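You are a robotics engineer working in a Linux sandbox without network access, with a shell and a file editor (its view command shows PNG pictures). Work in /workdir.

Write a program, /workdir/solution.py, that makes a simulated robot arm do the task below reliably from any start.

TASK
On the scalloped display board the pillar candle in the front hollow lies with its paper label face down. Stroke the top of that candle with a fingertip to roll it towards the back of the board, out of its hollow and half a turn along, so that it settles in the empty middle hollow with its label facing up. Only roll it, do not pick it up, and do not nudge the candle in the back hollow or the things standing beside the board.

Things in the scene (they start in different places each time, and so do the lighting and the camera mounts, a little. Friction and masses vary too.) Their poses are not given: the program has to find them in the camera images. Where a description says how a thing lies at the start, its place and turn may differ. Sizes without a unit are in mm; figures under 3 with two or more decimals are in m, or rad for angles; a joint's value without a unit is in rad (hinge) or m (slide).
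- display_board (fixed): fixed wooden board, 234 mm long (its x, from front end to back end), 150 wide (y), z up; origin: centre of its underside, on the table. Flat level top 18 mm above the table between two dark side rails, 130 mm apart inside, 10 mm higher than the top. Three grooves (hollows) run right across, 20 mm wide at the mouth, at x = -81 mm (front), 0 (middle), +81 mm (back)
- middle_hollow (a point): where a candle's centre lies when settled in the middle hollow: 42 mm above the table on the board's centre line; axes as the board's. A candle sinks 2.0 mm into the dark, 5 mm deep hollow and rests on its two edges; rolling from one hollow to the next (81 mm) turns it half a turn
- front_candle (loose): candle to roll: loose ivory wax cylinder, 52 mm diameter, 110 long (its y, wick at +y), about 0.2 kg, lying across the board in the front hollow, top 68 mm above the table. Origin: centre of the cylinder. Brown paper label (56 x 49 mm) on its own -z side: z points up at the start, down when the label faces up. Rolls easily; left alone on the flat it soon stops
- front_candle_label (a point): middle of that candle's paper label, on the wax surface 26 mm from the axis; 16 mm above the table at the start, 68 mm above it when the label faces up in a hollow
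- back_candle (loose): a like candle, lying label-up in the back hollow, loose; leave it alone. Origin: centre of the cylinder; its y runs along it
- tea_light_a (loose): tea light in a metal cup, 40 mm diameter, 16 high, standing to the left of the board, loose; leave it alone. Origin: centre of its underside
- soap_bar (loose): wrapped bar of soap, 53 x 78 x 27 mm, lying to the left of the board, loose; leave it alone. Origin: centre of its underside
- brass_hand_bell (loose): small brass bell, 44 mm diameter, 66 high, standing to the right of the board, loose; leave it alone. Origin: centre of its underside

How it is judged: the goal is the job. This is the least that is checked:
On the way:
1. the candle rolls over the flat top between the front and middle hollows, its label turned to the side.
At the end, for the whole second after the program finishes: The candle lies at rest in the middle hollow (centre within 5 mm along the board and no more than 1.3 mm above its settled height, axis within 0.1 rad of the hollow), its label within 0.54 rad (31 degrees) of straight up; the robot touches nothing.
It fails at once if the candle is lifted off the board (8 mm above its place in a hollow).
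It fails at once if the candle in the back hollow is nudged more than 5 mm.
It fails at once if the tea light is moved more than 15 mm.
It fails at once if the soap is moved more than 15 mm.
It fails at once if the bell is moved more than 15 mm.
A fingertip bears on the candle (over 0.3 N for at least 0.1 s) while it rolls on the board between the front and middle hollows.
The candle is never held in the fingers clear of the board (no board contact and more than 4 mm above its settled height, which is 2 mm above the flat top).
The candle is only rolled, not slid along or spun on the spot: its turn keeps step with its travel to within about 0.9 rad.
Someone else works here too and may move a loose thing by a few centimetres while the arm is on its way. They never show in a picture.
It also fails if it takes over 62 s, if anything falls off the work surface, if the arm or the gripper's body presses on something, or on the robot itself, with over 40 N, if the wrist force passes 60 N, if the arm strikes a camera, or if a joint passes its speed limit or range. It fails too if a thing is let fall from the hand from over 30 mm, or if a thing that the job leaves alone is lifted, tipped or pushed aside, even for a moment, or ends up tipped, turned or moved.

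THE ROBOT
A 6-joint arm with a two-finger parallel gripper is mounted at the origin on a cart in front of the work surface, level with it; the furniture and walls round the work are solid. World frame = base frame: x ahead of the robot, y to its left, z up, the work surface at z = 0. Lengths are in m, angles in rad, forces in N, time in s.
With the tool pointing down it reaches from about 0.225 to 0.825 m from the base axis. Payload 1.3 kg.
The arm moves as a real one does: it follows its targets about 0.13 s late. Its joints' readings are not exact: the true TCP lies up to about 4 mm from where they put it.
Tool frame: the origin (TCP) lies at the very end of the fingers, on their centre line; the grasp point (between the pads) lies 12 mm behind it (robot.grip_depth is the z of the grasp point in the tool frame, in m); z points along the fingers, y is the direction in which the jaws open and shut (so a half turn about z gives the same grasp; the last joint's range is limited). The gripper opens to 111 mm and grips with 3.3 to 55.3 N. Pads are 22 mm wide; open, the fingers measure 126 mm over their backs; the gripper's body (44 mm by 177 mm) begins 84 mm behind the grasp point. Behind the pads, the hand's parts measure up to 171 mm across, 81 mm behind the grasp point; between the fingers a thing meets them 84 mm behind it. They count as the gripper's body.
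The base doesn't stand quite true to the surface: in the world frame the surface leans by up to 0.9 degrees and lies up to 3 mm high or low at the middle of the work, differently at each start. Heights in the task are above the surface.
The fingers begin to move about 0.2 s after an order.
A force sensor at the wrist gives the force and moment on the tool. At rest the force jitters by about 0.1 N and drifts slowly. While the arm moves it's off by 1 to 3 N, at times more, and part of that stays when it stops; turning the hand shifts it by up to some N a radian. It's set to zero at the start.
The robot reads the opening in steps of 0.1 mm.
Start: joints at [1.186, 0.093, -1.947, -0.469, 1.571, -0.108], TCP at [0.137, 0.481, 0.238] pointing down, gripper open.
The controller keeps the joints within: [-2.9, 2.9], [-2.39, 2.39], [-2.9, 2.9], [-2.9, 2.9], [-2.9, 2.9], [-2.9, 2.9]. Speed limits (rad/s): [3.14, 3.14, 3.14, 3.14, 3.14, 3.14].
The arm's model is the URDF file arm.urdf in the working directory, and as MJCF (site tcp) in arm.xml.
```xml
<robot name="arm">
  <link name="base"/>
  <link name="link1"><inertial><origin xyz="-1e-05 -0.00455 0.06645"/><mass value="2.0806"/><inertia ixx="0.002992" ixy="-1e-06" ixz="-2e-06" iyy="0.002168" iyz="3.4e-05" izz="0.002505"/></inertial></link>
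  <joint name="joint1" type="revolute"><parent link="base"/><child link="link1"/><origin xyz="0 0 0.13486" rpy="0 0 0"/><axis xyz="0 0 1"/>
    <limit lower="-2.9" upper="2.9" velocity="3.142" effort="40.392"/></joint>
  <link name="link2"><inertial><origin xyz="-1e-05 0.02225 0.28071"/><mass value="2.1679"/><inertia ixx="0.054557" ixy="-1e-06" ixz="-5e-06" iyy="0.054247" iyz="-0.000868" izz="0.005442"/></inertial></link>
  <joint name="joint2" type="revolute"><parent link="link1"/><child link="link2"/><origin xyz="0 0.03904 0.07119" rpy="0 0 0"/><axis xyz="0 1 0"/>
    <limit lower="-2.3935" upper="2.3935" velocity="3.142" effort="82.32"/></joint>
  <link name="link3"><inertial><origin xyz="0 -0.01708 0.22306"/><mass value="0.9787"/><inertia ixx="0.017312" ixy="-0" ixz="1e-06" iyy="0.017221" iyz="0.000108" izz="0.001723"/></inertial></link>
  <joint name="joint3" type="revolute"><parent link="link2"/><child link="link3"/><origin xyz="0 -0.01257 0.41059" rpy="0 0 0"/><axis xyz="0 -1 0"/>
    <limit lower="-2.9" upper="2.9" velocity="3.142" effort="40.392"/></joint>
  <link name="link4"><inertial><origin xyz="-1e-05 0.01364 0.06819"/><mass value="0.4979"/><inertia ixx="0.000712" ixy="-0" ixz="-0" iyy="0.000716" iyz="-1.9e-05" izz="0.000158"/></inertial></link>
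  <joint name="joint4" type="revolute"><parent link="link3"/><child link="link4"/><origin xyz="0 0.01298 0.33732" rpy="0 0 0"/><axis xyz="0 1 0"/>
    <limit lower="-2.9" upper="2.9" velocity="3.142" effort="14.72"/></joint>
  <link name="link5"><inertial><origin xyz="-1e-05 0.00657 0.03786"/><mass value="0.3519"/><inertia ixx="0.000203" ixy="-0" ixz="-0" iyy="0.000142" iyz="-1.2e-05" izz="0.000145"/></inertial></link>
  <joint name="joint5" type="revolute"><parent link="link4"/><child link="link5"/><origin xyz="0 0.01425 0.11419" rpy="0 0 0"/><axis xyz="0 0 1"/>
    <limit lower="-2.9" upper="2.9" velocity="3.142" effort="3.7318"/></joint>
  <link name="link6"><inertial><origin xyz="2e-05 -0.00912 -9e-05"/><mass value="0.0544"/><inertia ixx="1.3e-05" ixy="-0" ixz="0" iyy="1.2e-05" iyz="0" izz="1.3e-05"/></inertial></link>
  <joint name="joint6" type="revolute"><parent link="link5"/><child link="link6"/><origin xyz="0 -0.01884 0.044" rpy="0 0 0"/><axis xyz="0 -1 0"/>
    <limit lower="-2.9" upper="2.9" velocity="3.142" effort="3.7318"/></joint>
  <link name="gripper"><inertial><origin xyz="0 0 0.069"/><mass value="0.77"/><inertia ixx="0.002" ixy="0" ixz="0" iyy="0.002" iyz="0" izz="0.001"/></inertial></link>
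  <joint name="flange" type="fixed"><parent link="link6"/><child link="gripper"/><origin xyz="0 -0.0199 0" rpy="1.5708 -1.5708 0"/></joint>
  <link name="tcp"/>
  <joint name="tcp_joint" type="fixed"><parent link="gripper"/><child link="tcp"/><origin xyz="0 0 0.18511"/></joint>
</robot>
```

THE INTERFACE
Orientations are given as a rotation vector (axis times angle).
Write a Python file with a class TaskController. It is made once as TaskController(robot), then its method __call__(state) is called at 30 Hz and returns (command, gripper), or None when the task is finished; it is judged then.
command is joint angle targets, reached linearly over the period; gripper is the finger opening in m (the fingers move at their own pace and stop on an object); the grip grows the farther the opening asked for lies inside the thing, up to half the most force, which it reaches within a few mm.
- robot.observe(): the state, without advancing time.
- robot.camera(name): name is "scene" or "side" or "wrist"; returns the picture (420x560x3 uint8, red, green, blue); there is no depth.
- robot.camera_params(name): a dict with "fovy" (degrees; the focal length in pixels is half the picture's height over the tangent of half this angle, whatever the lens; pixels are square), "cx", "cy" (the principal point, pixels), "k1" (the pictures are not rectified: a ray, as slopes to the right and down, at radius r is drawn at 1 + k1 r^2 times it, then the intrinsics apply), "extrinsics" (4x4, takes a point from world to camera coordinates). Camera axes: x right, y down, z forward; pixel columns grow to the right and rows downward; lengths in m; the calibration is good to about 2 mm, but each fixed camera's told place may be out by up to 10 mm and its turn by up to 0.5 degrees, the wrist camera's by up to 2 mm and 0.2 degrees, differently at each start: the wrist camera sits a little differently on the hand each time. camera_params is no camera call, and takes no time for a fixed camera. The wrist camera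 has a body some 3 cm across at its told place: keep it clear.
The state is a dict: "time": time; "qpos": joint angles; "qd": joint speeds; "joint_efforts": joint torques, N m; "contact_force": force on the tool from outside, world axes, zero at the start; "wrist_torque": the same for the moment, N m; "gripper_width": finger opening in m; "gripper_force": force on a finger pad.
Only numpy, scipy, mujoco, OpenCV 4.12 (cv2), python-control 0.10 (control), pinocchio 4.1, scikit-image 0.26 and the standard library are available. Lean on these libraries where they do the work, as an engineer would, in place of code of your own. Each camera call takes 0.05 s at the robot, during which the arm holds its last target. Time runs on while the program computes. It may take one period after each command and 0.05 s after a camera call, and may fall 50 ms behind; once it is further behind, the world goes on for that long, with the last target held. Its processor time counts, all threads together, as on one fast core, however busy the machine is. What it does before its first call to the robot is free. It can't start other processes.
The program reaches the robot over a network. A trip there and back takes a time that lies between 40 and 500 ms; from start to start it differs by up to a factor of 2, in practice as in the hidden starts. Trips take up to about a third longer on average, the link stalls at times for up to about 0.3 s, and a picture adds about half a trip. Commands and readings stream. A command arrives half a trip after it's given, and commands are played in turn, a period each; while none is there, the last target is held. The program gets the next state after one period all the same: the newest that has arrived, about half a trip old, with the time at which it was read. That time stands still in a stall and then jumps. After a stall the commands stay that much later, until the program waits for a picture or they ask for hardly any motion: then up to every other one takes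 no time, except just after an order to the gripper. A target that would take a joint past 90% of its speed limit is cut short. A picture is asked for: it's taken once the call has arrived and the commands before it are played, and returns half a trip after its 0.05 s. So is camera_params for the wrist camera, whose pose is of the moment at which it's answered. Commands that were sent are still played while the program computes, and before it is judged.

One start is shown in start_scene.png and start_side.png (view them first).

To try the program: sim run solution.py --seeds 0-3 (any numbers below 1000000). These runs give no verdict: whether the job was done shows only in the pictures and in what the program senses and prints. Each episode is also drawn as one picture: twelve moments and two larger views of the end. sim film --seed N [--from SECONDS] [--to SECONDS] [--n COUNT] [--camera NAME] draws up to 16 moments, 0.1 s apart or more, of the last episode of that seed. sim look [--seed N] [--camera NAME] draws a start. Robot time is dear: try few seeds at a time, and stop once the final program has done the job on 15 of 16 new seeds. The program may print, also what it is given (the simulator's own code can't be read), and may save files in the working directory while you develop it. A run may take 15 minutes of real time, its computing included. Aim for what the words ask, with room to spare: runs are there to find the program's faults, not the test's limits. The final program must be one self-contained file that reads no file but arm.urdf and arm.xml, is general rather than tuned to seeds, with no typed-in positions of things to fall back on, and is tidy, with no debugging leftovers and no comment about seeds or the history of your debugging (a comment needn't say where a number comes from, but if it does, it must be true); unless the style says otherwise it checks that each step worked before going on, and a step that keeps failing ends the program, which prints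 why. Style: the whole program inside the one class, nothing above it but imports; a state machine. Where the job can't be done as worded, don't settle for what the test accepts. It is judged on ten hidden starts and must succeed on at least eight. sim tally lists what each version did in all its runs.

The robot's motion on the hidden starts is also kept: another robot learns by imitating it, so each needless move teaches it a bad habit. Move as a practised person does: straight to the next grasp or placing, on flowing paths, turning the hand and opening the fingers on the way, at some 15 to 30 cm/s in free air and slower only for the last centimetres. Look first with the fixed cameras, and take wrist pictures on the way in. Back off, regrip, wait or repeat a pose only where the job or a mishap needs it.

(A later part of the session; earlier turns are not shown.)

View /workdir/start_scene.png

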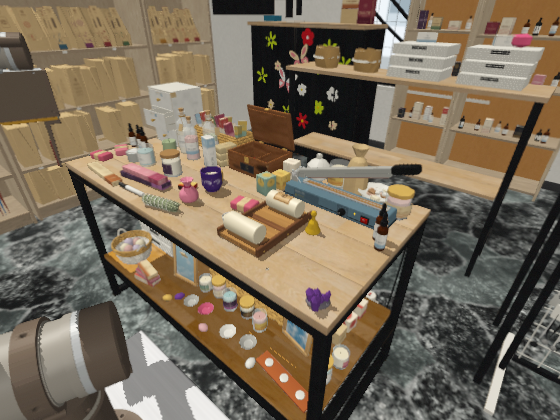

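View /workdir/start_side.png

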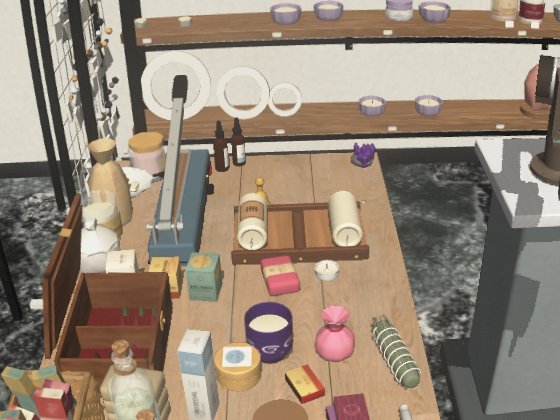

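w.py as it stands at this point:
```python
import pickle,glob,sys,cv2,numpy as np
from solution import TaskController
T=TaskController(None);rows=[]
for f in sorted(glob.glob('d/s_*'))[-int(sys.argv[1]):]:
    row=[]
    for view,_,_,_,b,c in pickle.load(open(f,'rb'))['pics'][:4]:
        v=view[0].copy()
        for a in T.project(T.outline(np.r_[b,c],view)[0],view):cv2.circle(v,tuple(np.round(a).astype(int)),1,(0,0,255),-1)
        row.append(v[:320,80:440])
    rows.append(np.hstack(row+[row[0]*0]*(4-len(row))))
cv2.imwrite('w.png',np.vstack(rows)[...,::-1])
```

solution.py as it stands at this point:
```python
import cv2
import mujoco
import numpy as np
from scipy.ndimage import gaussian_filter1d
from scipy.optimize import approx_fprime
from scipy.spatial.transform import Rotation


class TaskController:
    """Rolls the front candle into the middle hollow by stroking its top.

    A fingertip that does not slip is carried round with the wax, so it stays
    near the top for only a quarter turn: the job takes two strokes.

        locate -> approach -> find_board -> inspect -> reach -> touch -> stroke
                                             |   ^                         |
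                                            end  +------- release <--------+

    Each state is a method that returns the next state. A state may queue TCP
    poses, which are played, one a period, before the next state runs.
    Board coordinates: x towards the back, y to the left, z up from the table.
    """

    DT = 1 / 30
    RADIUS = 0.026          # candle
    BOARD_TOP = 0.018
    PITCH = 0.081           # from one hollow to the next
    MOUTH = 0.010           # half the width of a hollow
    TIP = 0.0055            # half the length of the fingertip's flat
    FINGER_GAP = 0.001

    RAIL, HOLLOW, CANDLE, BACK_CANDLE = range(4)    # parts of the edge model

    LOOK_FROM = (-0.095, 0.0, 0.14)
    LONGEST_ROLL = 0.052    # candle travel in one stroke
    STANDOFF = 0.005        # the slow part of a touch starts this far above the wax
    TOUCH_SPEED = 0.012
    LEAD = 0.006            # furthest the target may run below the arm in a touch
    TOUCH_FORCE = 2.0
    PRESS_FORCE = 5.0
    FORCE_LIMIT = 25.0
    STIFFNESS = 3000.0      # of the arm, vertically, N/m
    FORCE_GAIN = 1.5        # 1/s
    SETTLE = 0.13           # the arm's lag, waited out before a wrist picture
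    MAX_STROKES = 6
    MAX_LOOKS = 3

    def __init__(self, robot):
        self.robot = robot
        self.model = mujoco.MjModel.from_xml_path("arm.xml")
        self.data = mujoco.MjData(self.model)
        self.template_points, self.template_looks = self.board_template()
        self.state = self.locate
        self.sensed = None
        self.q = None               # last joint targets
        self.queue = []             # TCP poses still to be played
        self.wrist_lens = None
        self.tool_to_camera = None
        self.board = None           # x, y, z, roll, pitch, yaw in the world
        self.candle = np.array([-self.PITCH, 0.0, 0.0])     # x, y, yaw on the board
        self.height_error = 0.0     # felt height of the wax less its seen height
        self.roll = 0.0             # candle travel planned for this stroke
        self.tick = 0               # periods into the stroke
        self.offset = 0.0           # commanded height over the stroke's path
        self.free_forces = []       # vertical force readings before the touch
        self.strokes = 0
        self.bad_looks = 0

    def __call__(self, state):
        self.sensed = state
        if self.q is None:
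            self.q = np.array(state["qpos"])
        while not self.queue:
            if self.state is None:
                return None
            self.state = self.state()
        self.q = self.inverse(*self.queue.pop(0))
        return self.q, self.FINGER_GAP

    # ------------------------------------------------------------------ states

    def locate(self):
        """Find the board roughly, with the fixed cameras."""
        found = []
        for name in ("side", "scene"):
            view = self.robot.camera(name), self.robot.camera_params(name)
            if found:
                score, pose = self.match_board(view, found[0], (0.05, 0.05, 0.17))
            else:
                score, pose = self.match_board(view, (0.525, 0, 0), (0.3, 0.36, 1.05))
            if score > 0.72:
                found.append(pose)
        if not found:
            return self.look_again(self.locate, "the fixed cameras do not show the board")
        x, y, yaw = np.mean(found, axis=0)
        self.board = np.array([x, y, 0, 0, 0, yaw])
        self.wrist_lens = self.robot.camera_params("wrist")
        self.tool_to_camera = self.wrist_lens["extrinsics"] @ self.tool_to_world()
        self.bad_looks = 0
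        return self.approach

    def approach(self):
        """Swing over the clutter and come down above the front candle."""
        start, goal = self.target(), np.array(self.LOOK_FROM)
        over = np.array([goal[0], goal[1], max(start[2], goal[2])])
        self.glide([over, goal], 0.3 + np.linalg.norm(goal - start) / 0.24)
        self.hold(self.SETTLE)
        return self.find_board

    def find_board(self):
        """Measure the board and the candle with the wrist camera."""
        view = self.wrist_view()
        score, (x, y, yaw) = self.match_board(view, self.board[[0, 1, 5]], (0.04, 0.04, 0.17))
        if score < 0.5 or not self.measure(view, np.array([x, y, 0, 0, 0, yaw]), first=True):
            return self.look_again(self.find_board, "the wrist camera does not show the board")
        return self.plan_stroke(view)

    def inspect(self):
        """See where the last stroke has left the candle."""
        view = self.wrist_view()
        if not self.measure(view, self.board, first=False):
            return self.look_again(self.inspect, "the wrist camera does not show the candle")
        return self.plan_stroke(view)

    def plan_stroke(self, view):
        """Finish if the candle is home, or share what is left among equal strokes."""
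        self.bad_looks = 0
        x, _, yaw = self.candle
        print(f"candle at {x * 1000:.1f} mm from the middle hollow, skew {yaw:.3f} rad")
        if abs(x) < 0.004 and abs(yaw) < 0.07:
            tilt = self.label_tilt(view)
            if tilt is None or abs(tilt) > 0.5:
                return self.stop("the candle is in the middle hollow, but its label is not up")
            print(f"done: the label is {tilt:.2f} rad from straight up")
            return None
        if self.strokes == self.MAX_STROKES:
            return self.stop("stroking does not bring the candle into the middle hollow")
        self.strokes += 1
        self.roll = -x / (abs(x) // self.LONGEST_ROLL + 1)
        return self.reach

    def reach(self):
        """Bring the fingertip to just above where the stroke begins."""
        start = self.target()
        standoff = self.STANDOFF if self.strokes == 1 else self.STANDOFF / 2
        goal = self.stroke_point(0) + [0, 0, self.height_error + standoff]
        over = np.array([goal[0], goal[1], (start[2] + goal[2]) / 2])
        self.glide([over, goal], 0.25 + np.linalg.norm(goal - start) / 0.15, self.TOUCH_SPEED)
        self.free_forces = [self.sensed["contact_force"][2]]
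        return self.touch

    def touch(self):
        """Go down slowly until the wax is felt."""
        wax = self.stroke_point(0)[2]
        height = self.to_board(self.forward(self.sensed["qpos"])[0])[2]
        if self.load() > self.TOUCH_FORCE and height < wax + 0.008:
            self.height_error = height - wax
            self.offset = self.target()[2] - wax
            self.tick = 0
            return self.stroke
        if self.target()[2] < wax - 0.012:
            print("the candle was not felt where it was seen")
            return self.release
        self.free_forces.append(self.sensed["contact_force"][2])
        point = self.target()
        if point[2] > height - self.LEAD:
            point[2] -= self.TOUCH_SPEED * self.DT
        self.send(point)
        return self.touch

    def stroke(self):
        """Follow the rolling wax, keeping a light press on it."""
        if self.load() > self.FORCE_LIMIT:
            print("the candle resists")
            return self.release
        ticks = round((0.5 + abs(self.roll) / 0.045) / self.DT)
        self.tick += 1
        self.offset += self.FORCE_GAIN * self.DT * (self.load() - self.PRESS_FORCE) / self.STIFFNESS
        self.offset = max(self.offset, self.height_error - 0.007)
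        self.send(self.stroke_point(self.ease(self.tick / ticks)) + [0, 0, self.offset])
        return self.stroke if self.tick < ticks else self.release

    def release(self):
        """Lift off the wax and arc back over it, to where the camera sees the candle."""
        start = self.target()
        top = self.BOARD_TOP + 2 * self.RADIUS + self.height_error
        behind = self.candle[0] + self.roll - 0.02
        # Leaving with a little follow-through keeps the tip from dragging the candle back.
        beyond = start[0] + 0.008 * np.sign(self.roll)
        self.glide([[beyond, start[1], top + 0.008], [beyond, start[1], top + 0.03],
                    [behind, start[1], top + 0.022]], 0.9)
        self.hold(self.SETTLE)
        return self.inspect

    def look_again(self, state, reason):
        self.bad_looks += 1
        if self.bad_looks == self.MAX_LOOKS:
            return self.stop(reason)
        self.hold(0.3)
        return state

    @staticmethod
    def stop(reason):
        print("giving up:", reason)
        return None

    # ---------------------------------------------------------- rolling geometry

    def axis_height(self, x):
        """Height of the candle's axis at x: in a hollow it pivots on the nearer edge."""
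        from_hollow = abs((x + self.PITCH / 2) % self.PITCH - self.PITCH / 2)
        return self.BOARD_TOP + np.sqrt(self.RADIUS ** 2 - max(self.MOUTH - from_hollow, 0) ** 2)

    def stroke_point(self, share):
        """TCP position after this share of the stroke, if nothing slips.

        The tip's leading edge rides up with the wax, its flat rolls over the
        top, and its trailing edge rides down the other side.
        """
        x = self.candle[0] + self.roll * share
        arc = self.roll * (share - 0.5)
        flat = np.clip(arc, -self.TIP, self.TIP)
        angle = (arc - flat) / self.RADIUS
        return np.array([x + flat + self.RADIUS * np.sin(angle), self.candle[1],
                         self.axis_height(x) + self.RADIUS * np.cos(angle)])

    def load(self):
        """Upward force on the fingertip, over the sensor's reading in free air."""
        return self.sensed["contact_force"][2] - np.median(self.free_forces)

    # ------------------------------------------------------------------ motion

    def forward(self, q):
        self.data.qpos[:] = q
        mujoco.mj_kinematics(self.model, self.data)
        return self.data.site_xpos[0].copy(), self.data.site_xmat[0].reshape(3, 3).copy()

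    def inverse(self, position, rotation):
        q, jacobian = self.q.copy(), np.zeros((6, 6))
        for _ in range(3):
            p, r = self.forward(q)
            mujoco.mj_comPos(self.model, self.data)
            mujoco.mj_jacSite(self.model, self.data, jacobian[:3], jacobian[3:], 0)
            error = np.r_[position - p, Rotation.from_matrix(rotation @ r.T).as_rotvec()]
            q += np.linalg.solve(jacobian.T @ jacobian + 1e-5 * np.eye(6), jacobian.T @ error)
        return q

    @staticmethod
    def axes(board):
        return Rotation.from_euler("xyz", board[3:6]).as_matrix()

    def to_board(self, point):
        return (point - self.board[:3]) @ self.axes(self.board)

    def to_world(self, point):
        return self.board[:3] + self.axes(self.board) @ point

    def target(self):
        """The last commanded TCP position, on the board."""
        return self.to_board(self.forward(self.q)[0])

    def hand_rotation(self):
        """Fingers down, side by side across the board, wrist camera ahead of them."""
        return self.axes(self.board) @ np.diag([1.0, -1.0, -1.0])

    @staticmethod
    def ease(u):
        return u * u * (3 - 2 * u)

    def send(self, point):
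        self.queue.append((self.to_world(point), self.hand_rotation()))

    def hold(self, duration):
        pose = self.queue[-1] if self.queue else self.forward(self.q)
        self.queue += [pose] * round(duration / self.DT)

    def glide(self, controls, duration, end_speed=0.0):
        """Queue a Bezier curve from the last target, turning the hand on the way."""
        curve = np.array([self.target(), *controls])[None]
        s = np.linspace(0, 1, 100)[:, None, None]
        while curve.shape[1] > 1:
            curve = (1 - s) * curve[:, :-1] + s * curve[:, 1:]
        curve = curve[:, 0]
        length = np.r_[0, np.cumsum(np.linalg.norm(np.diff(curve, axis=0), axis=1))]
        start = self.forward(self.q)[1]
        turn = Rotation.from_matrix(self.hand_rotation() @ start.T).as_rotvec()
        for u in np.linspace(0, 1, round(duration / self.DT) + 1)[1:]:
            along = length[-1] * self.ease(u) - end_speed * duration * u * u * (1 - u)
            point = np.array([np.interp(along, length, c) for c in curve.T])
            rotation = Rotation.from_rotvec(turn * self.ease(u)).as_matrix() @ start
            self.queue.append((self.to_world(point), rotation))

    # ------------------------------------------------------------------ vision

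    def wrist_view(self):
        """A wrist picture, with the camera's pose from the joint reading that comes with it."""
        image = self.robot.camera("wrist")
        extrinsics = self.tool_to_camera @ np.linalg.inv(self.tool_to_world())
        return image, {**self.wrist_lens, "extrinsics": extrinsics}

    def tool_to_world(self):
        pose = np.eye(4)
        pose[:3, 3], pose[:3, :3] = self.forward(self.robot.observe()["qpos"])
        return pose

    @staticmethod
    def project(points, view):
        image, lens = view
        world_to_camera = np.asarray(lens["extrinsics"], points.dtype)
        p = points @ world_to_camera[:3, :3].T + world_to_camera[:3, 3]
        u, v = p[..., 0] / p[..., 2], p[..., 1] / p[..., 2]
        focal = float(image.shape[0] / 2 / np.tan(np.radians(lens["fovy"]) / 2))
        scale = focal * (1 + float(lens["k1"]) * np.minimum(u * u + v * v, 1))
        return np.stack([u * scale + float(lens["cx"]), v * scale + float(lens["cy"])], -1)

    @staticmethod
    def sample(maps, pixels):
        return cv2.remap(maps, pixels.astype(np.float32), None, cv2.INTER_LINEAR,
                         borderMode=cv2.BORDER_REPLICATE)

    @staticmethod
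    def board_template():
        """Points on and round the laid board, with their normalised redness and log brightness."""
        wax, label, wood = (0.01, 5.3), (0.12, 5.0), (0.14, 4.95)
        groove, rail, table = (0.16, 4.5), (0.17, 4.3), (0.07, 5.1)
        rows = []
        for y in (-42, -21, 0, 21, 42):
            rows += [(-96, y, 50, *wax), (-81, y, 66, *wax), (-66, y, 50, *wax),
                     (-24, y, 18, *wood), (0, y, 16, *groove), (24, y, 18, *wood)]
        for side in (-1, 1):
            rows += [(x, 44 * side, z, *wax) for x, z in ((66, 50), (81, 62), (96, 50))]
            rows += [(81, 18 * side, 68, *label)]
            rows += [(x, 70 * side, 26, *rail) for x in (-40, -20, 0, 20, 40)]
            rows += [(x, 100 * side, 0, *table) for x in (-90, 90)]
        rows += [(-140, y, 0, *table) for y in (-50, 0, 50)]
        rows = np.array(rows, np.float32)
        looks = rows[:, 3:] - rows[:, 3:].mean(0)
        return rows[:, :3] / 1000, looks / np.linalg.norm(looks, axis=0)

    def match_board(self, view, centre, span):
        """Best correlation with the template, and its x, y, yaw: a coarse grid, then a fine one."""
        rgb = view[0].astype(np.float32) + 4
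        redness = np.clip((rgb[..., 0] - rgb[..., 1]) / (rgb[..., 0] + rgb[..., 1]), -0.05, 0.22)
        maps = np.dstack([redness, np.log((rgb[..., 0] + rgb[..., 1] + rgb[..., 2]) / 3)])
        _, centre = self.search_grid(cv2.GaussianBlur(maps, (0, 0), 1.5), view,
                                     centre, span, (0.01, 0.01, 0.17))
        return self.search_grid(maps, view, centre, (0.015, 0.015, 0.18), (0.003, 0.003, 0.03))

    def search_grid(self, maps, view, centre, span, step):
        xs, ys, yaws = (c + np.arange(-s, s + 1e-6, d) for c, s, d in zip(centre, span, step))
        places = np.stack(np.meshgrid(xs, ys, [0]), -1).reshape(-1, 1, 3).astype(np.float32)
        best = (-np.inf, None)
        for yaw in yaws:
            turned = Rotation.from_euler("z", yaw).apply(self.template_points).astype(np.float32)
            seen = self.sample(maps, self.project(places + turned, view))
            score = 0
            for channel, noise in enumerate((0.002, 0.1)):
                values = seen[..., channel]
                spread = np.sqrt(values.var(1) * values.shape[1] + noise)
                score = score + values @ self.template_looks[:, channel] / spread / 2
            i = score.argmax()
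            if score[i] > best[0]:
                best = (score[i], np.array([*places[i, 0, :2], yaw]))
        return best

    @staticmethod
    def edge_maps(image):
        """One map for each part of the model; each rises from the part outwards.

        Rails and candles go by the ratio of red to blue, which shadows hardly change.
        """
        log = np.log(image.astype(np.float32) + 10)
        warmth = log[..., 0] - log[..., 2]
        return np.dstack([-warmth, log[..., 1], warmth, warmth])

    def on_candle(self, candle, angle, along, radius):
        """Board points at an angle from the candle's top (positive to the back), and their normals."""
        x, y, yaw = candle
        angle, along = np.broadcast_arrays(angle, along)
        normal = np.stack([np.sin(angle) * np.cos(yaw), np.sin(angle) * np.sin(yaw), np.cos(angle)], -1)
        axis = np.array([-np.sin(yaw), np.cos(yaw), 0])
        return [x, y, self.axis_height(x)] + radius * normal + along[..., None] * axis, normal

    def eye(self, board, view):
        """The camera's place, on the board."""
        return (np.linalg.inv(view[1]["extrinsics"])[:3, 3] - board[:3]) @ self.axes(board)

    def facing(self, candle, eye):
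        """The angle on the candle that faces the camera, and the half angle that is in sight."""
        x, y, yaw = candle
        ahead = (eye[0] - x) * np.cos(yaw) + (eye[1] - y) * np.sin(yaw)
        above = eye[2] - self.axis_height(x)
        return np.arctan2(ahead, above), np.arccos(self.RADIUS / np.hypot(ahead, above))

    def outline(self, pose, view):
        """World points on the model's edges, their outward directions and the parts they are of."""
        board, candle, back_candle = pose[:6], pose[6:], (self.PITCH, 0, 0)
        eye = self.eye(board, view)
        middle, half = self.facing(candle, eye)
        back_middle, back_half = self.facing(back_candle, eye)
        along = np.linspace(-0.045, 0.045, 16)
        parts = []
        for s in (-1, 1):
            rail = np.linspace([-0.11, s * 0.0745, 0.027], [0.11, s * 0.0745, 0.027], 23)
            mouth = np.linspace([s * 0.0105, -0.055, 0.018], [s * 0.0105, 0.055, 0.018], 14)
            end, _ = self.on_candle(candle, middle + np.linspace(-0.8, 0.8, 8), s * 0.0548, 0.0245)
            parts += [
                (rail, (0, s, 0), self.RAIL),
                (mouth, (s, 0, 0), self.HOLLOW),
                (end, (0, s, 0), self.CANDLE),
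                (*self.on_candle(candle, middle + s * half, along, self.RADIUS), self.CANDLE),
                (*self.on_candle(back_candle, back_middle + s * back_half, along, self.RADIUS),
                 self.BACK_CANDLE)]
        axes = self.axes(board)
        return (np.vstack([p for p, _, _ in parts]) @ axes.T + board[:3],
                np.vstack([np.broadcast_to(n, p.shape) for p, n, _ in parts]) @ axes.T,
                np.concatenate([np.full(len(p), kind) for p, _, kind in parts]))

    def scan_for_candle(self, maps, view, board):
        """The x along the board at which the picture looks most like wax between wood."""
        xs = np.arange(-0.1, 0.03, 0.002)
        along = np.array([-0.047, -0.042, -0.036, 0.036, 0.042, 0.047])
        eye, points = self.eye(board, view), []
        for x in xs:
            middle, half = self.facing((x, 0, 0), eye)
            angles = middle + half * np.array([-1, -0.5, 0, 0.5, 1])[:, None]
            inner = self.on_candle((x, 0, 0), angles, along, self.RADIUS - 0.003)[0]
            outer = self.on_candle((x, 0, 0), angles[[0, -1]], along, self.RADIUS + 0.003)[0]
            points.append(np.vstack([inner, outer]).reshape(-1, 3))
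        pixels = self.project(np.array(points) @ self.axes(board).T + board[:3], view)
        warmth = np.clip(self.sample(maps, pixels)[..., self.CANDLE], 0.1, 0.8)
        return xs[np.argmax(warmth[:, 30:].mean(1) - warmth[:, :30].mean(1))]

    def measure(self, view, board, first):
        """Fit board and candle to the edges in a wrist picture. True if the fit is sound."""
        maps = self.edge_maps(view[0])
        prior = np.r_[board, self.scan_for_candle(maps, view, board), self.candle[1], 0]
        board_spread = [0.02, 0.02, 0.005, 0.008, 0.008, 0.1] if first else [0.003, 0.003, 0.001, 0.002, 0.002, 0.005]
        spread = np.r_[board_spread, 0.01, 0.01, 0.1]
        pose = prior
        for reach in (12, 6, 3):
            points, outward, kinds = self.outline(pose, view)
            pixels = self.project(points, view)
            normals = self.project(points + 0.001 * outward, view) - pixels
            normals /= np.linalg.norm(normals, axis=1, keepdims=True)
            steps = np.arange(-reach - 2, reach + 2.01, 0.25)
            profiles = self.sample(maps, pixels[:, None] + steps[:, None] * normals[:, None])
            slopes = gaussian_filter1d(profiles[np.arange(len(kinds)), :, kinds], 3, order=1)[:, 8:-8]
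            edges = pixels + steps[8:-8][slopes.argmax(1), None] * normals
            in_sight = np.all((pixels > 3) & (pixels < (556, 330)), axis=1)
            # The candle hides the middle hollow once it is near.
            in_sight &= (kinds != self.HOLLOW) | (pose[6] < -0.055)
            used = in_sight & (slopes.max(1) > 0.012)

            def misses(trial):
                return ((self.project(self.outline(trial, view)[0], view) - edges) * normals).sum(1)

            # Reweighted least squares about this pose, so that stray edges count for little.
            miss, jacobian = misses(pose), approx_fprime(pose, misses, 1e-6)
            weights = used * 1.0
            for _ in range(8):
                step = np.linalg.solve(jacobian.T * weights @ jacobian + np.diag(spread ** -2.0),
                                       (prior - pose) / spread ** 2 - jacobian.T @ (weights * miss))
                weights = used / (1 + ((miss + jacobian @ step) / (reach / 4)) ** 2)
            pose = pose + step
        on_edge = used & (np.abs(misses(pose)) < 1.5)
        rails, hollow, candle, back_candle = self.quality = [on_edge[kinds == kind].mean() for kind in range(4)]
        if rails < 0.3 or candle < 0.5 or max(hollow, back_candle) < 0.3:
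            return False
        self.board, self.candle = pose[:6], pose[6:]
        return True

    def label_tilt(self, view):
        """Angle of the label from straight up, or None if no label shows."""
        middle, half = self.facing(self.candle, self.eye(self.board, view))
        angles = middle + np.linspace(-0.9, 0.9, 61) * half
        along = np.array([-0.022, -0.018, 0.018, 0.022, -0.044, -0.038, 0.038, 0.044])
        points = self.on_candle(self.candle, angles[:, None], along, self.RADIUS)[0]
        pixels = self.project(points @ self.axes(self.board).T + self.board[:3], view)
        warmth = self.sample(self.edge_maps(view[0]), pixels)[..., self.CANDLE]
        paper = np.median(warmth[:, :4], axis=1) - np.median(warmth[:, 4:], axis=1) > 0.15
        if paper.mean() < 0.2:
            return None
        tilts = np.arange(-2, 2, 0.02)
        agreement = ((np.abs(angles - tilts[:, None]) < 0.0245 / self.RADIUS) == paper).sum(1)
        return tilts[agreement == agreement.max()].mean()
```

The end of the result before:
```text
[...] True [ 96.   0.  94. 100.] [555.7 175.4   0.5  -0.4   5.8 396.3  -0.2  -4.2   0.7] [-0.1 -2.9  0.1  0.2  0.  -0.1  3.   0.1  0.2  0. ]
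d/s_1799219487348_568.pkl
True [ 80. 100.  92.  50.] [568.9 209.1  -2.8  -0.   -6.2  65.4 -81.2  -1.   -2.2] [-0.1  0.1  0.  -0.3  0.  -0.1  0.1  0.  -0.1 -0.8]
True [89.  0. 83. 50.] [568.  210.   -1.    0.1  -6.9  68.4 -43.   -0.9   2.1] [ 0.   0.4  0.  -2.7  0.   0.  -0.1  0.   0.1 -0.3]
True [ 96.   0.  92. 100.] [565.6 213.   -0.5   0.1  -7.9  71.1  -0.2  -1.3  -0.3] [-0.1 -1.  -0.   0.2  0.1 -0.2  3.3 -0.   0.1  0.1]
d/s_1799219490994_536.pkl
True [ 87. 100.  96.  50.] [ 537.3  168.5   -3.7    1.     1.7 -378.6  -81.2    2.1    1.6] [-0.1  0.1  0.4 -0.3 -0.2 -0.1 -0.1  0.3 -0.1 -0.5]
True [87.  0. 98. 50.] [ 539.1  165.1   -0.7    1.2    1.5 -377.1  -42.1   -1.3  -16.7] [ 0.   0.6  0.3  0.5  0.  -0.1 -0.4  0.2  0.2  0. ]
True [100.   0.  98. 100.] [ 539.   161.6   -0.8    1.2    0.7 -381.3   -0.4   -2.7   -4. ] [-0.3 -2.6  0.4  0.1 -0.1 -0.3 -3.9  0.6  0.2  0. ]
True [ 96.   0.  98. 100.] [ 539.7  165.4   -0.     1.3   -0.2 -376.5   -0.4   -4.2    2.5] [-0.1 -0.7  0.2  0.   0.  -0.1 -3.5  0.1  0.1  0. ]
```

```bash
cd /workdir; python3 - <<'E'
s=open('solution.py').read()
def r(a,b):
    global s
    assert a in s,a
    s=s.replace(a,b)
r('''        rails, hollow, candle, back_candle = self.quality = [on_edge[kinds == kind].mean() for kind in range(4)]
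        if rails < 0.3 or candle < 0.5 or max(hollow, back_candle) < 0.3:''','''        rails, hollow, candle = (on_edge[kinds == k].mean() for k in (self.RAIL, self.HOLLOW, self.CANDLE))
        if rails < 0.3 or candle < 0.5 or (first and hollow < 0.3):''')
r('''        locate -> approach -> find_board -> inspect -> reach -> touch -> stroke
                                             |   ^                         |
                                            end  +------- release <--------+
''','''        locate -> approach -> find_board -> reach -> touch -> stroke -> release
                                              ^                           |
                                              +-------- inspect <---------+
                                                           |
                                                          end
''')
r('''        board_spread = [0.02, 0.02, 0.005, 0.008, 0.008, 0.1] if first else [0.003, 0.003, 0.001, 0.002, 0.002, 0.005]
        spread = np.r_[board_spread, 0.01, 0.01, 0.1]
''','''        if first:
            spread = np.array([0.02, 0.02, 0.005, 0.008, 0.008, 0.1, 0.01, 0.01, 0.1])
        else:
            spread = np.array([0.003, 0.003, 0.001, 0.002, 0.002, 0.005, 0.01, 0.01, 0.1])
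''')
r('''            in_sight = np.all(''','''            # The hand fills the bottom of the picture.
            in_sight = np.all(''')
open('solution.py','w').write(s)
E
sed -i 's/np.round(s.quality,2),//' wrap.txt; cat solution.py wrap.txt > dev.py; sim run dev.py --seeds 20-23; python3 w.py 4
```

View /workdir/w.png

```text
seed 20: ran (12.07 s, 0.12 s of it while the program computed)
  peaks (forces smoothed over 0.04 s; joint_speed as a share of its limit): {'wrist_N': 9.89, 'joint_speed': 0.22}
  printed:
    match 0.93 [ 0.595  0.197 -0.03 ]
    match 0.80 [ 0.598  0.209 -0.02 ]
    match 0.97 [0.584 0.203 0.005]
    t 2.82 True [586.6 200.   -0.5  -2.5  -3.7   9.3] [-81.7  -4.8  -3.4] herr 0.0 cpu 0.02
    candle at -81.7 mm from the middle hollow, skew -0.003 rad
    t 6.81 True [586.3 201.9   1.3  -2.5  -3.9  13.3] [-43.   -4.9  -3.4] herr 2.7 cpu 0.02
    candle at -43.0 mm from the middle hollow, skew -0.003 rad
    t 10.57 True [585.5 202.2   2.   -2.7  -4.9  14.7] [-0.4 -4.6 -2. ] herr 1.7 cpu 0.02
    candle at -0.4 mm from the middle hollow, skew -0.002 rad
    done: the label is -0.10 rad from straight up
seed 21: ran (11.75 s, 0.11 s of it while the program computed)
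  peaks (forces smoothed over 0.04 s; joint_speed as a share of its limit): {'wrist_N': 8.6, 'joint_speed': 0.21}
  printed:
    match 0.96 [ 0.562  0.224 -0.37 ]
    match 0.93 [ 0.589  0.227 -0.34 ]
    match 0.97 [ 0.572  0.216 -0.445]
    t 2.62 True [ 571.6  215.3    1.5   -1.6    0.6 -379. ] [-81.5   6.    1.1] herr 0.0 cpu 0.02
    candle at -81.5 mm from the middle hollow, skew 0.001 rad
    t 6.48 True [ 571.3  215.1    1.6   -1.6    1.3 -377.7] [-43.8   3.7 -35.8] herr 2.6 cpu 0.02
    candle at -43.8 mm from the middle hollow, skew -0.036 rad
    t 10.24 True [ 571.3  211.8    1.6   -1.7    1.1 -378.6] [-0.6  0.5 -3.7] herr 2.3 cpu 0.02
    candle at -0.6 mm from the middle hollow, skew -0.004 rad
    done: the label is 0.34 rad from straight up
seed 22: ran (12.03 s, 0.11 s of it while the program computed)
  peaks (forces smoothed over 0.04 s; joint_speed as a share of its limit): {'wrist_N': 8.92, 'joint_speed': 0.23}
  printed:
    match 0.95 [0.545 0.2   0.11 ]
    match 0.79 [0.541 0.2   0.11 ]
    match 0.92 [0.556 0.194 0.14 ]
    t 2.73 True [549.3 195.8  -3.8  -1.7  -1.  130.2] [-81.2   5.7  -0.2] herr 0.0 cpu 0.02
    candle at -81.2 mm from the middle hollow, skew -0.000 rad
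    t 6.50 True [548.3 196.4  -2.4  -1.7  -0.9 132.7] [-43.1   5.7  -0.4] herr 4.6 cpu 0.02
    candle at -43.1 mm from the middle hollow, skew -0.000 rad
    t 10.52 True [548.7 196.6  -2.5  -1.8  -0.9 132.3] [-0.3  5.7 -3. ] herr 3.2 cpu 0.02
    candle at -0.3 mm from the middle hollow, skew -0.003 rad
    done: the label is 0.00 rad from straight up
seed 23: ran (11.83 s, 0.11 s of it while the program computed)
  peaks (forces smoothed over 0.04 s; joint_speed as a share of its limit): {'wrist_N': 10.32, 'joint_speed': 0.22}
  printed:
    match 0.96 [ 0.555  0.251 -0.34 ]
    match 0.95 [ 0.552  0.26  -0.4  ]
    match 0.96 [ 0.547  0.249 -0.37 ]
    t 2.49 True [ 552.5  251.7    1.7   -1.4   -5.1 -358.4] [-81.4   4.3  -2.9] herr 0.0 cpu 0.02
    candle at -81.4 mm from the middle hollow, skew -0.003 rad
    t 6.47 True [ 554.3  249.6    3.5   -1.3   -5.7 -359.3] [-46.1   7.1  -9.4] herr 1.8 cpu 0.02
    candle at -46.1 mm from the middle hollow, skew -0.009 rad
    t 10.36 True [ 550.7  255.2    3.8   -1.4   -6.5 -354.1] [-0.5  6.5 -5.2] herr 2.1 cpu 0.02
    candle at -0.5 mm from the middle hollow, skew -0.005 rad
    done: the label is 0.04 rad from straight up
seed 20 drawn, picture: /workdir/pics/film_27_20.png
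seed 21 drawn, picture: /workdir/pics/film_27_21.png
seed 22 drawn, picture: /workdir/pics/film_27_22.png
seed 23 drawn, picture: /workdir/pics/film_27_23.png
4 run
```

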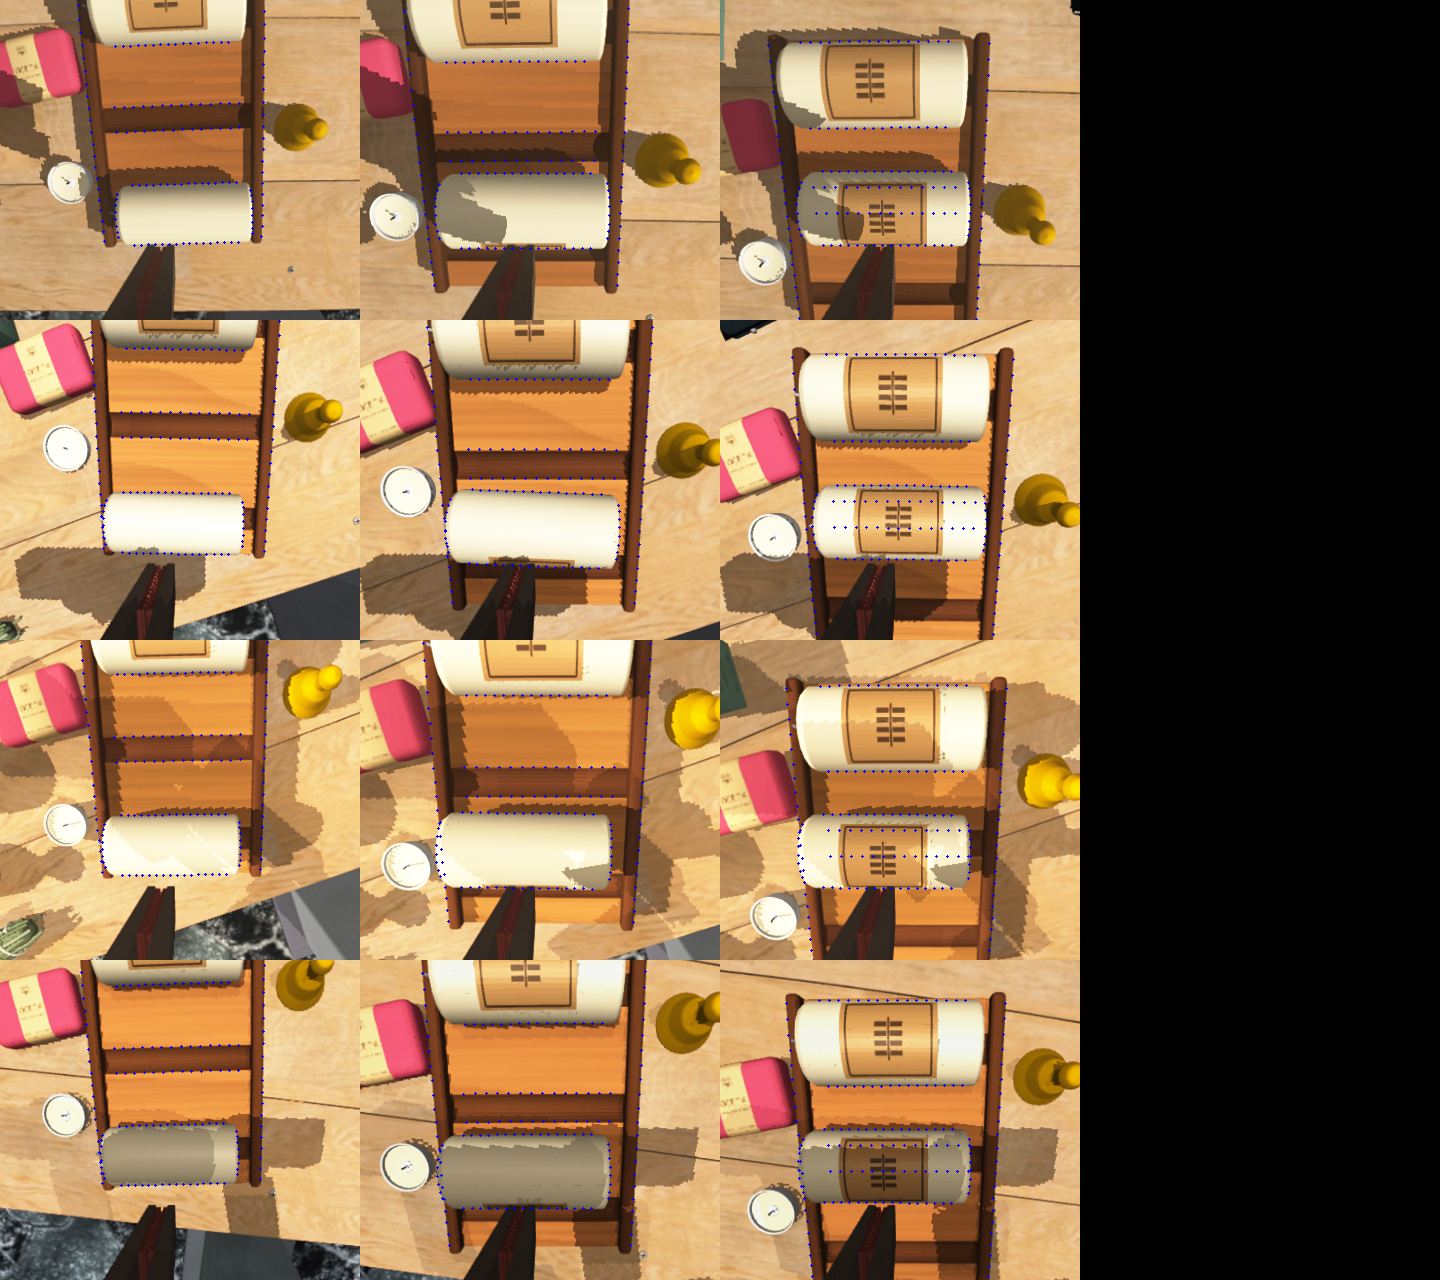

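```bash
cd /workdir; cat > u.py <<'E'
import pickle,glob,sys,cv2,numpy as np
from solution import TaskController
T=TaskController(None);rows=[]
for f in sorted(glob.glob('d/s_*'))[-int(sys.argv[1]):]:
    row=[];pics=pickle.load(open(f,'rb'))['pics'];print(f)
    for (view,_,_,_,b,c),back in [(pics[1],0),(pics[2],0),(pics[2],1)]:
        if back:c=np.array([.081,0,0])
        A,Y=np.meshgrid(np.arange(1.6,-1.6,-.01),np.linspace(.055,-.055,400),indexing='ij')
        P=T.on_candle(c,A-(0 if back else c[0]/.026*0),Y,.026)[0]@T.axes(b).T+b[:3]
        v=T.sample(view[0],T.project(P,view)).copy()
        for a in np.arange(-1.5,1.6,.5):
            y=int((1.6-a)*100);cv2.line(v,(0,y),(60,y),(0,0,255));cv2.putText(v,'%.1f'%a,(62,y+4),0,.4,(0,0,255))
        cv2.putText(v,'x %.1f'%(c[0]*1e3),(300,20),0,.5,(0,0,255));row.append(v)
    rows.append(np.hstack(row))
cv2.imwrite('w.png',np.vstack(rows)[...,::-1])
E
python3 u.py 4; mkdir -p one; cp d/s_*_571.pkl d/z_1.pkl; python3 pl.py z 1
```

View /workdir/w.png

View /workdir/v.png

View /workdir/pics/film_27_21.png

```text
d/s_1799219568241_585.pkl
d/s_1799219569400_571.pkl
d/s_1799219569410_550.pkl
d/s_1799219569632_548.pkl
```

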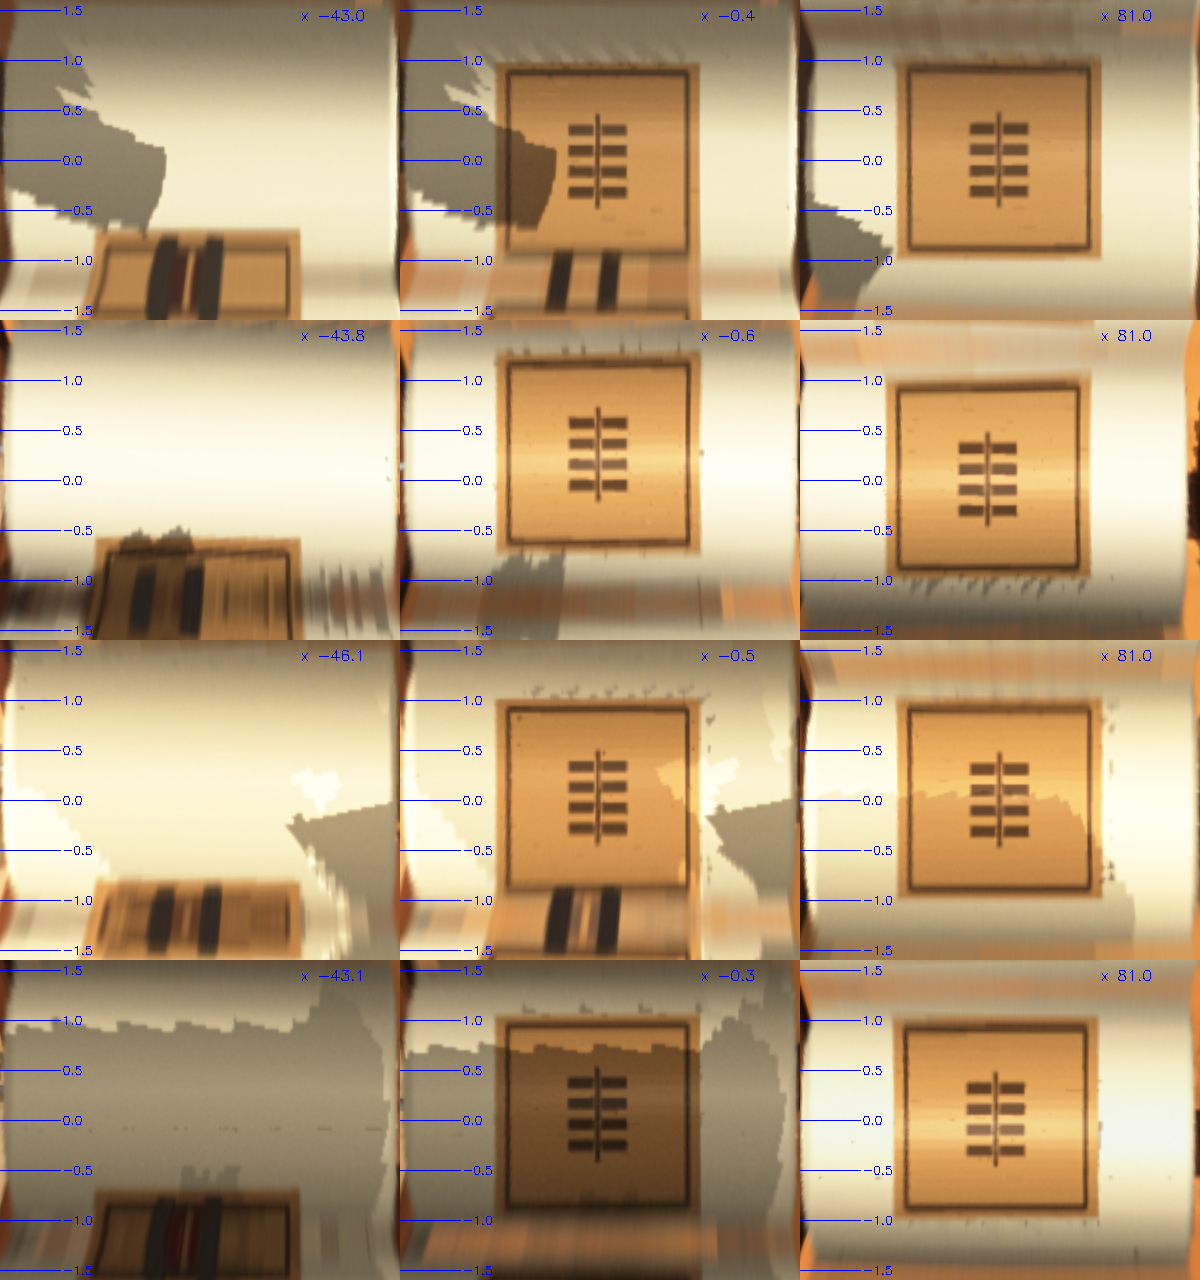

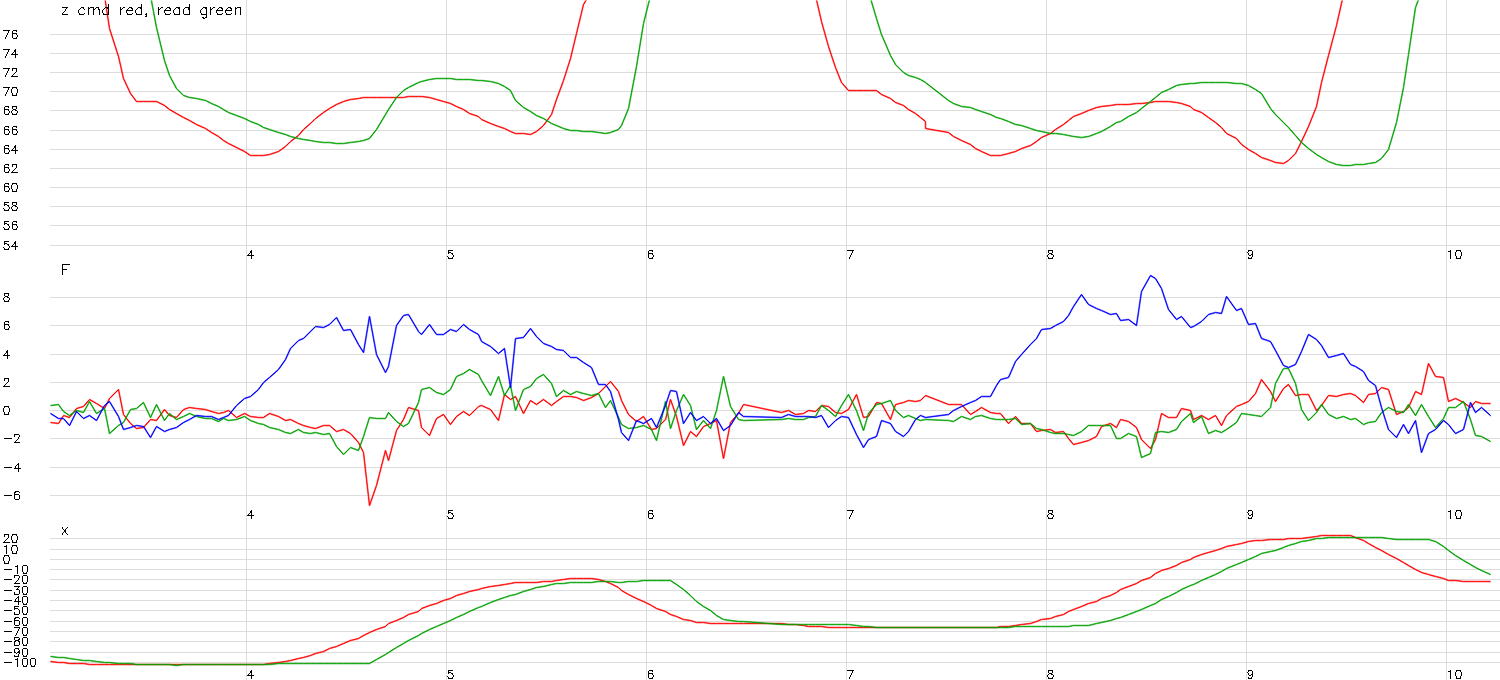

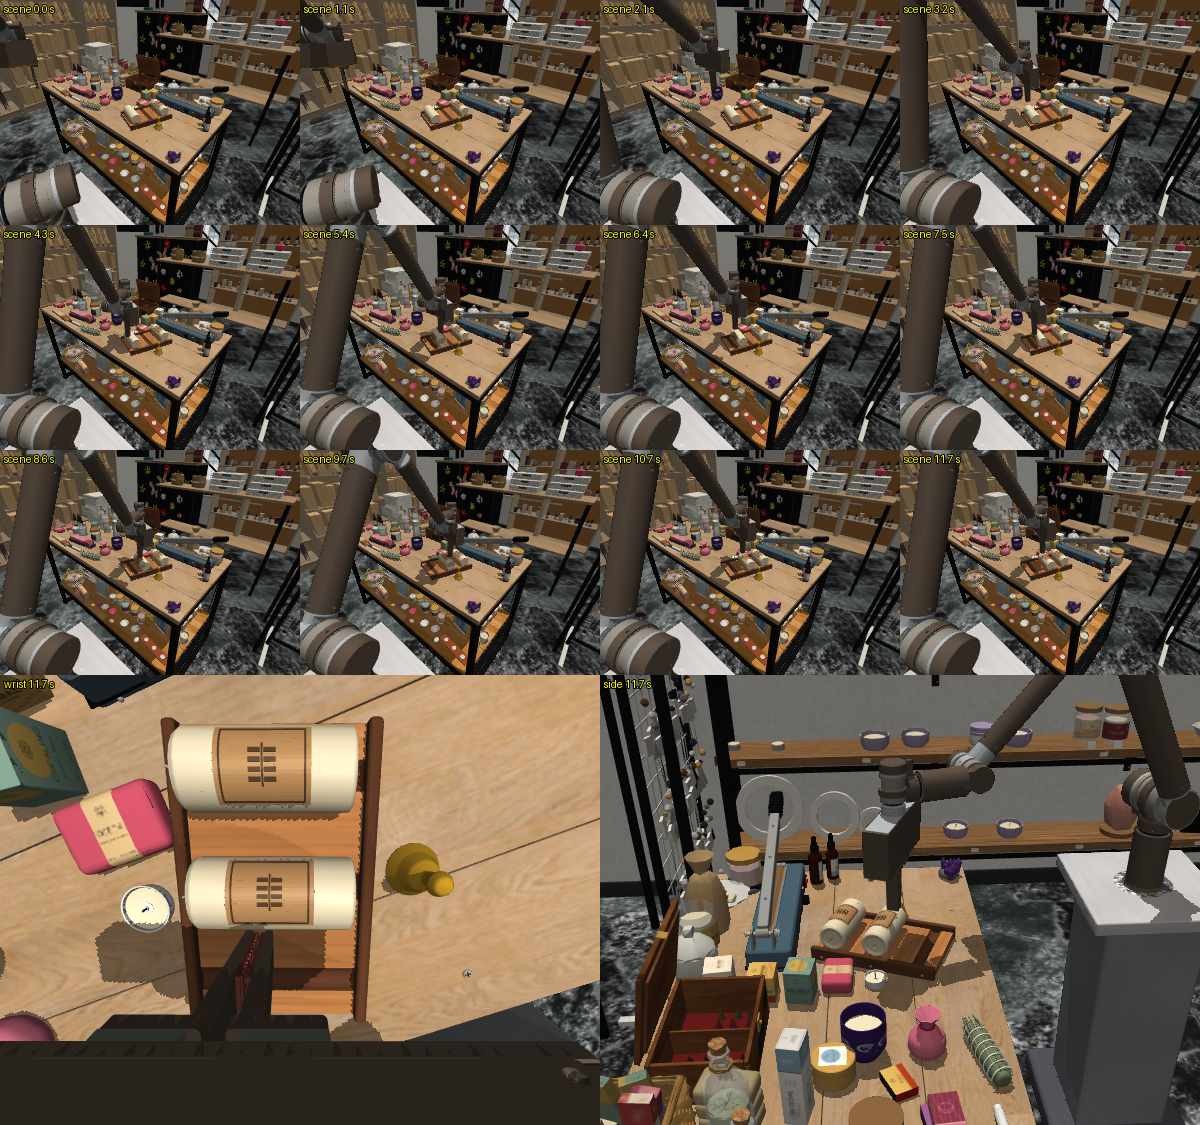

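```bash
cd /workdir; python3 - <<'E'
s=open('solution.py').read()
def r(a,b):
    global s
    assert a in s,a
    s=s.replace(a,b)
r('''        self.roll = -x / (abs(x) // self.LONGEST_ROLL + 1)
''','''        if abs(x) > self.LONGEST_ROLL:
            travel = abs(x) / np.ceil(abs(x) / self.LONGEST_ROLL)
        else:
            # Its own weight seats the candle; stroking on in the hollow would spin it.
            travel = max(abs(x) - self.FREE_FALL, self.FREE_FALL)
        self.roll = np.copysign(travel, -x)
''')
r("FREE_FALL","STOP_SHORT")
r("    STANDOFF =","    STOP_SHORT = 0.003      # the last stroke ends this far from the hollow's middle\n    STANDOFF =")
r("< 0.0245 / self.RADIUS)","< self.LABEL_ARC)")
r("    TIP =","    LABEL_ARC = 1.0         # half the angle that the label covers\n    TIP =")
r("Finish if the candle is home, or share what is left among equal strokes.","Finish if the candle is home, or choose how far the next stroke rolls it.")
open('solution.py','w').write(s)
E
cat solution.py wrap.txt > dev.py; sim run dev.py --seeds 21 | grep -v match; python3 - <<'E'
import pickle,glob
from solution import TaskController
T=TaskController(None)
for f in sorted(glob.glob('d/s_*'))[-5:]:
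    v,_,_,_,T.board,T.candle=pickle.load(open(f,'rb'))['pics'][-1];print(T.label_tilt(v))
E
```

```text
seed 21: ran (11.68 s, 0.11 s of it while the program computed)
  peaks (forces smoothed over 0.04 s; joint_speed as a share of its limit): {'wrist_N': 8.89, 'joint_speed': 0.21}
  printed:
    t 2.62 True [ 571.6  215.3    1.5   -1.6    0.6 -379. ] [-81.5   6.    1.1] herr 0.0 cpu 0.02
    candle at -81.5 mm from the middle hollow, skew 0.001 rad
    t 6.48 True [ 571.3  215.1    1.6   -1.6    1.3 -377.7] [-43.8   3.7 -35.8] herr 2.6 cpu 0.02
    candle at -43.8 mm from the middle hollow, skew -0.036 rad
    t 10.18 True [ 568.8  220.3    1.3   -1.6    2.5 -376.3] [-0.4  1.2  2.9] herr 2.3 cpu 0.02
    candle at -0.4 mm from the middle hollow, skew 0.003 rad
    done: the label is 0.10 rad from straight up
seed 21 drawn, picture: /workdir/pics/film_28_21.png
1 run
-0.04999999999999827
0.270000000000002
-0.035999999999998256
0.056000000000001826
0.10000000000000187
```

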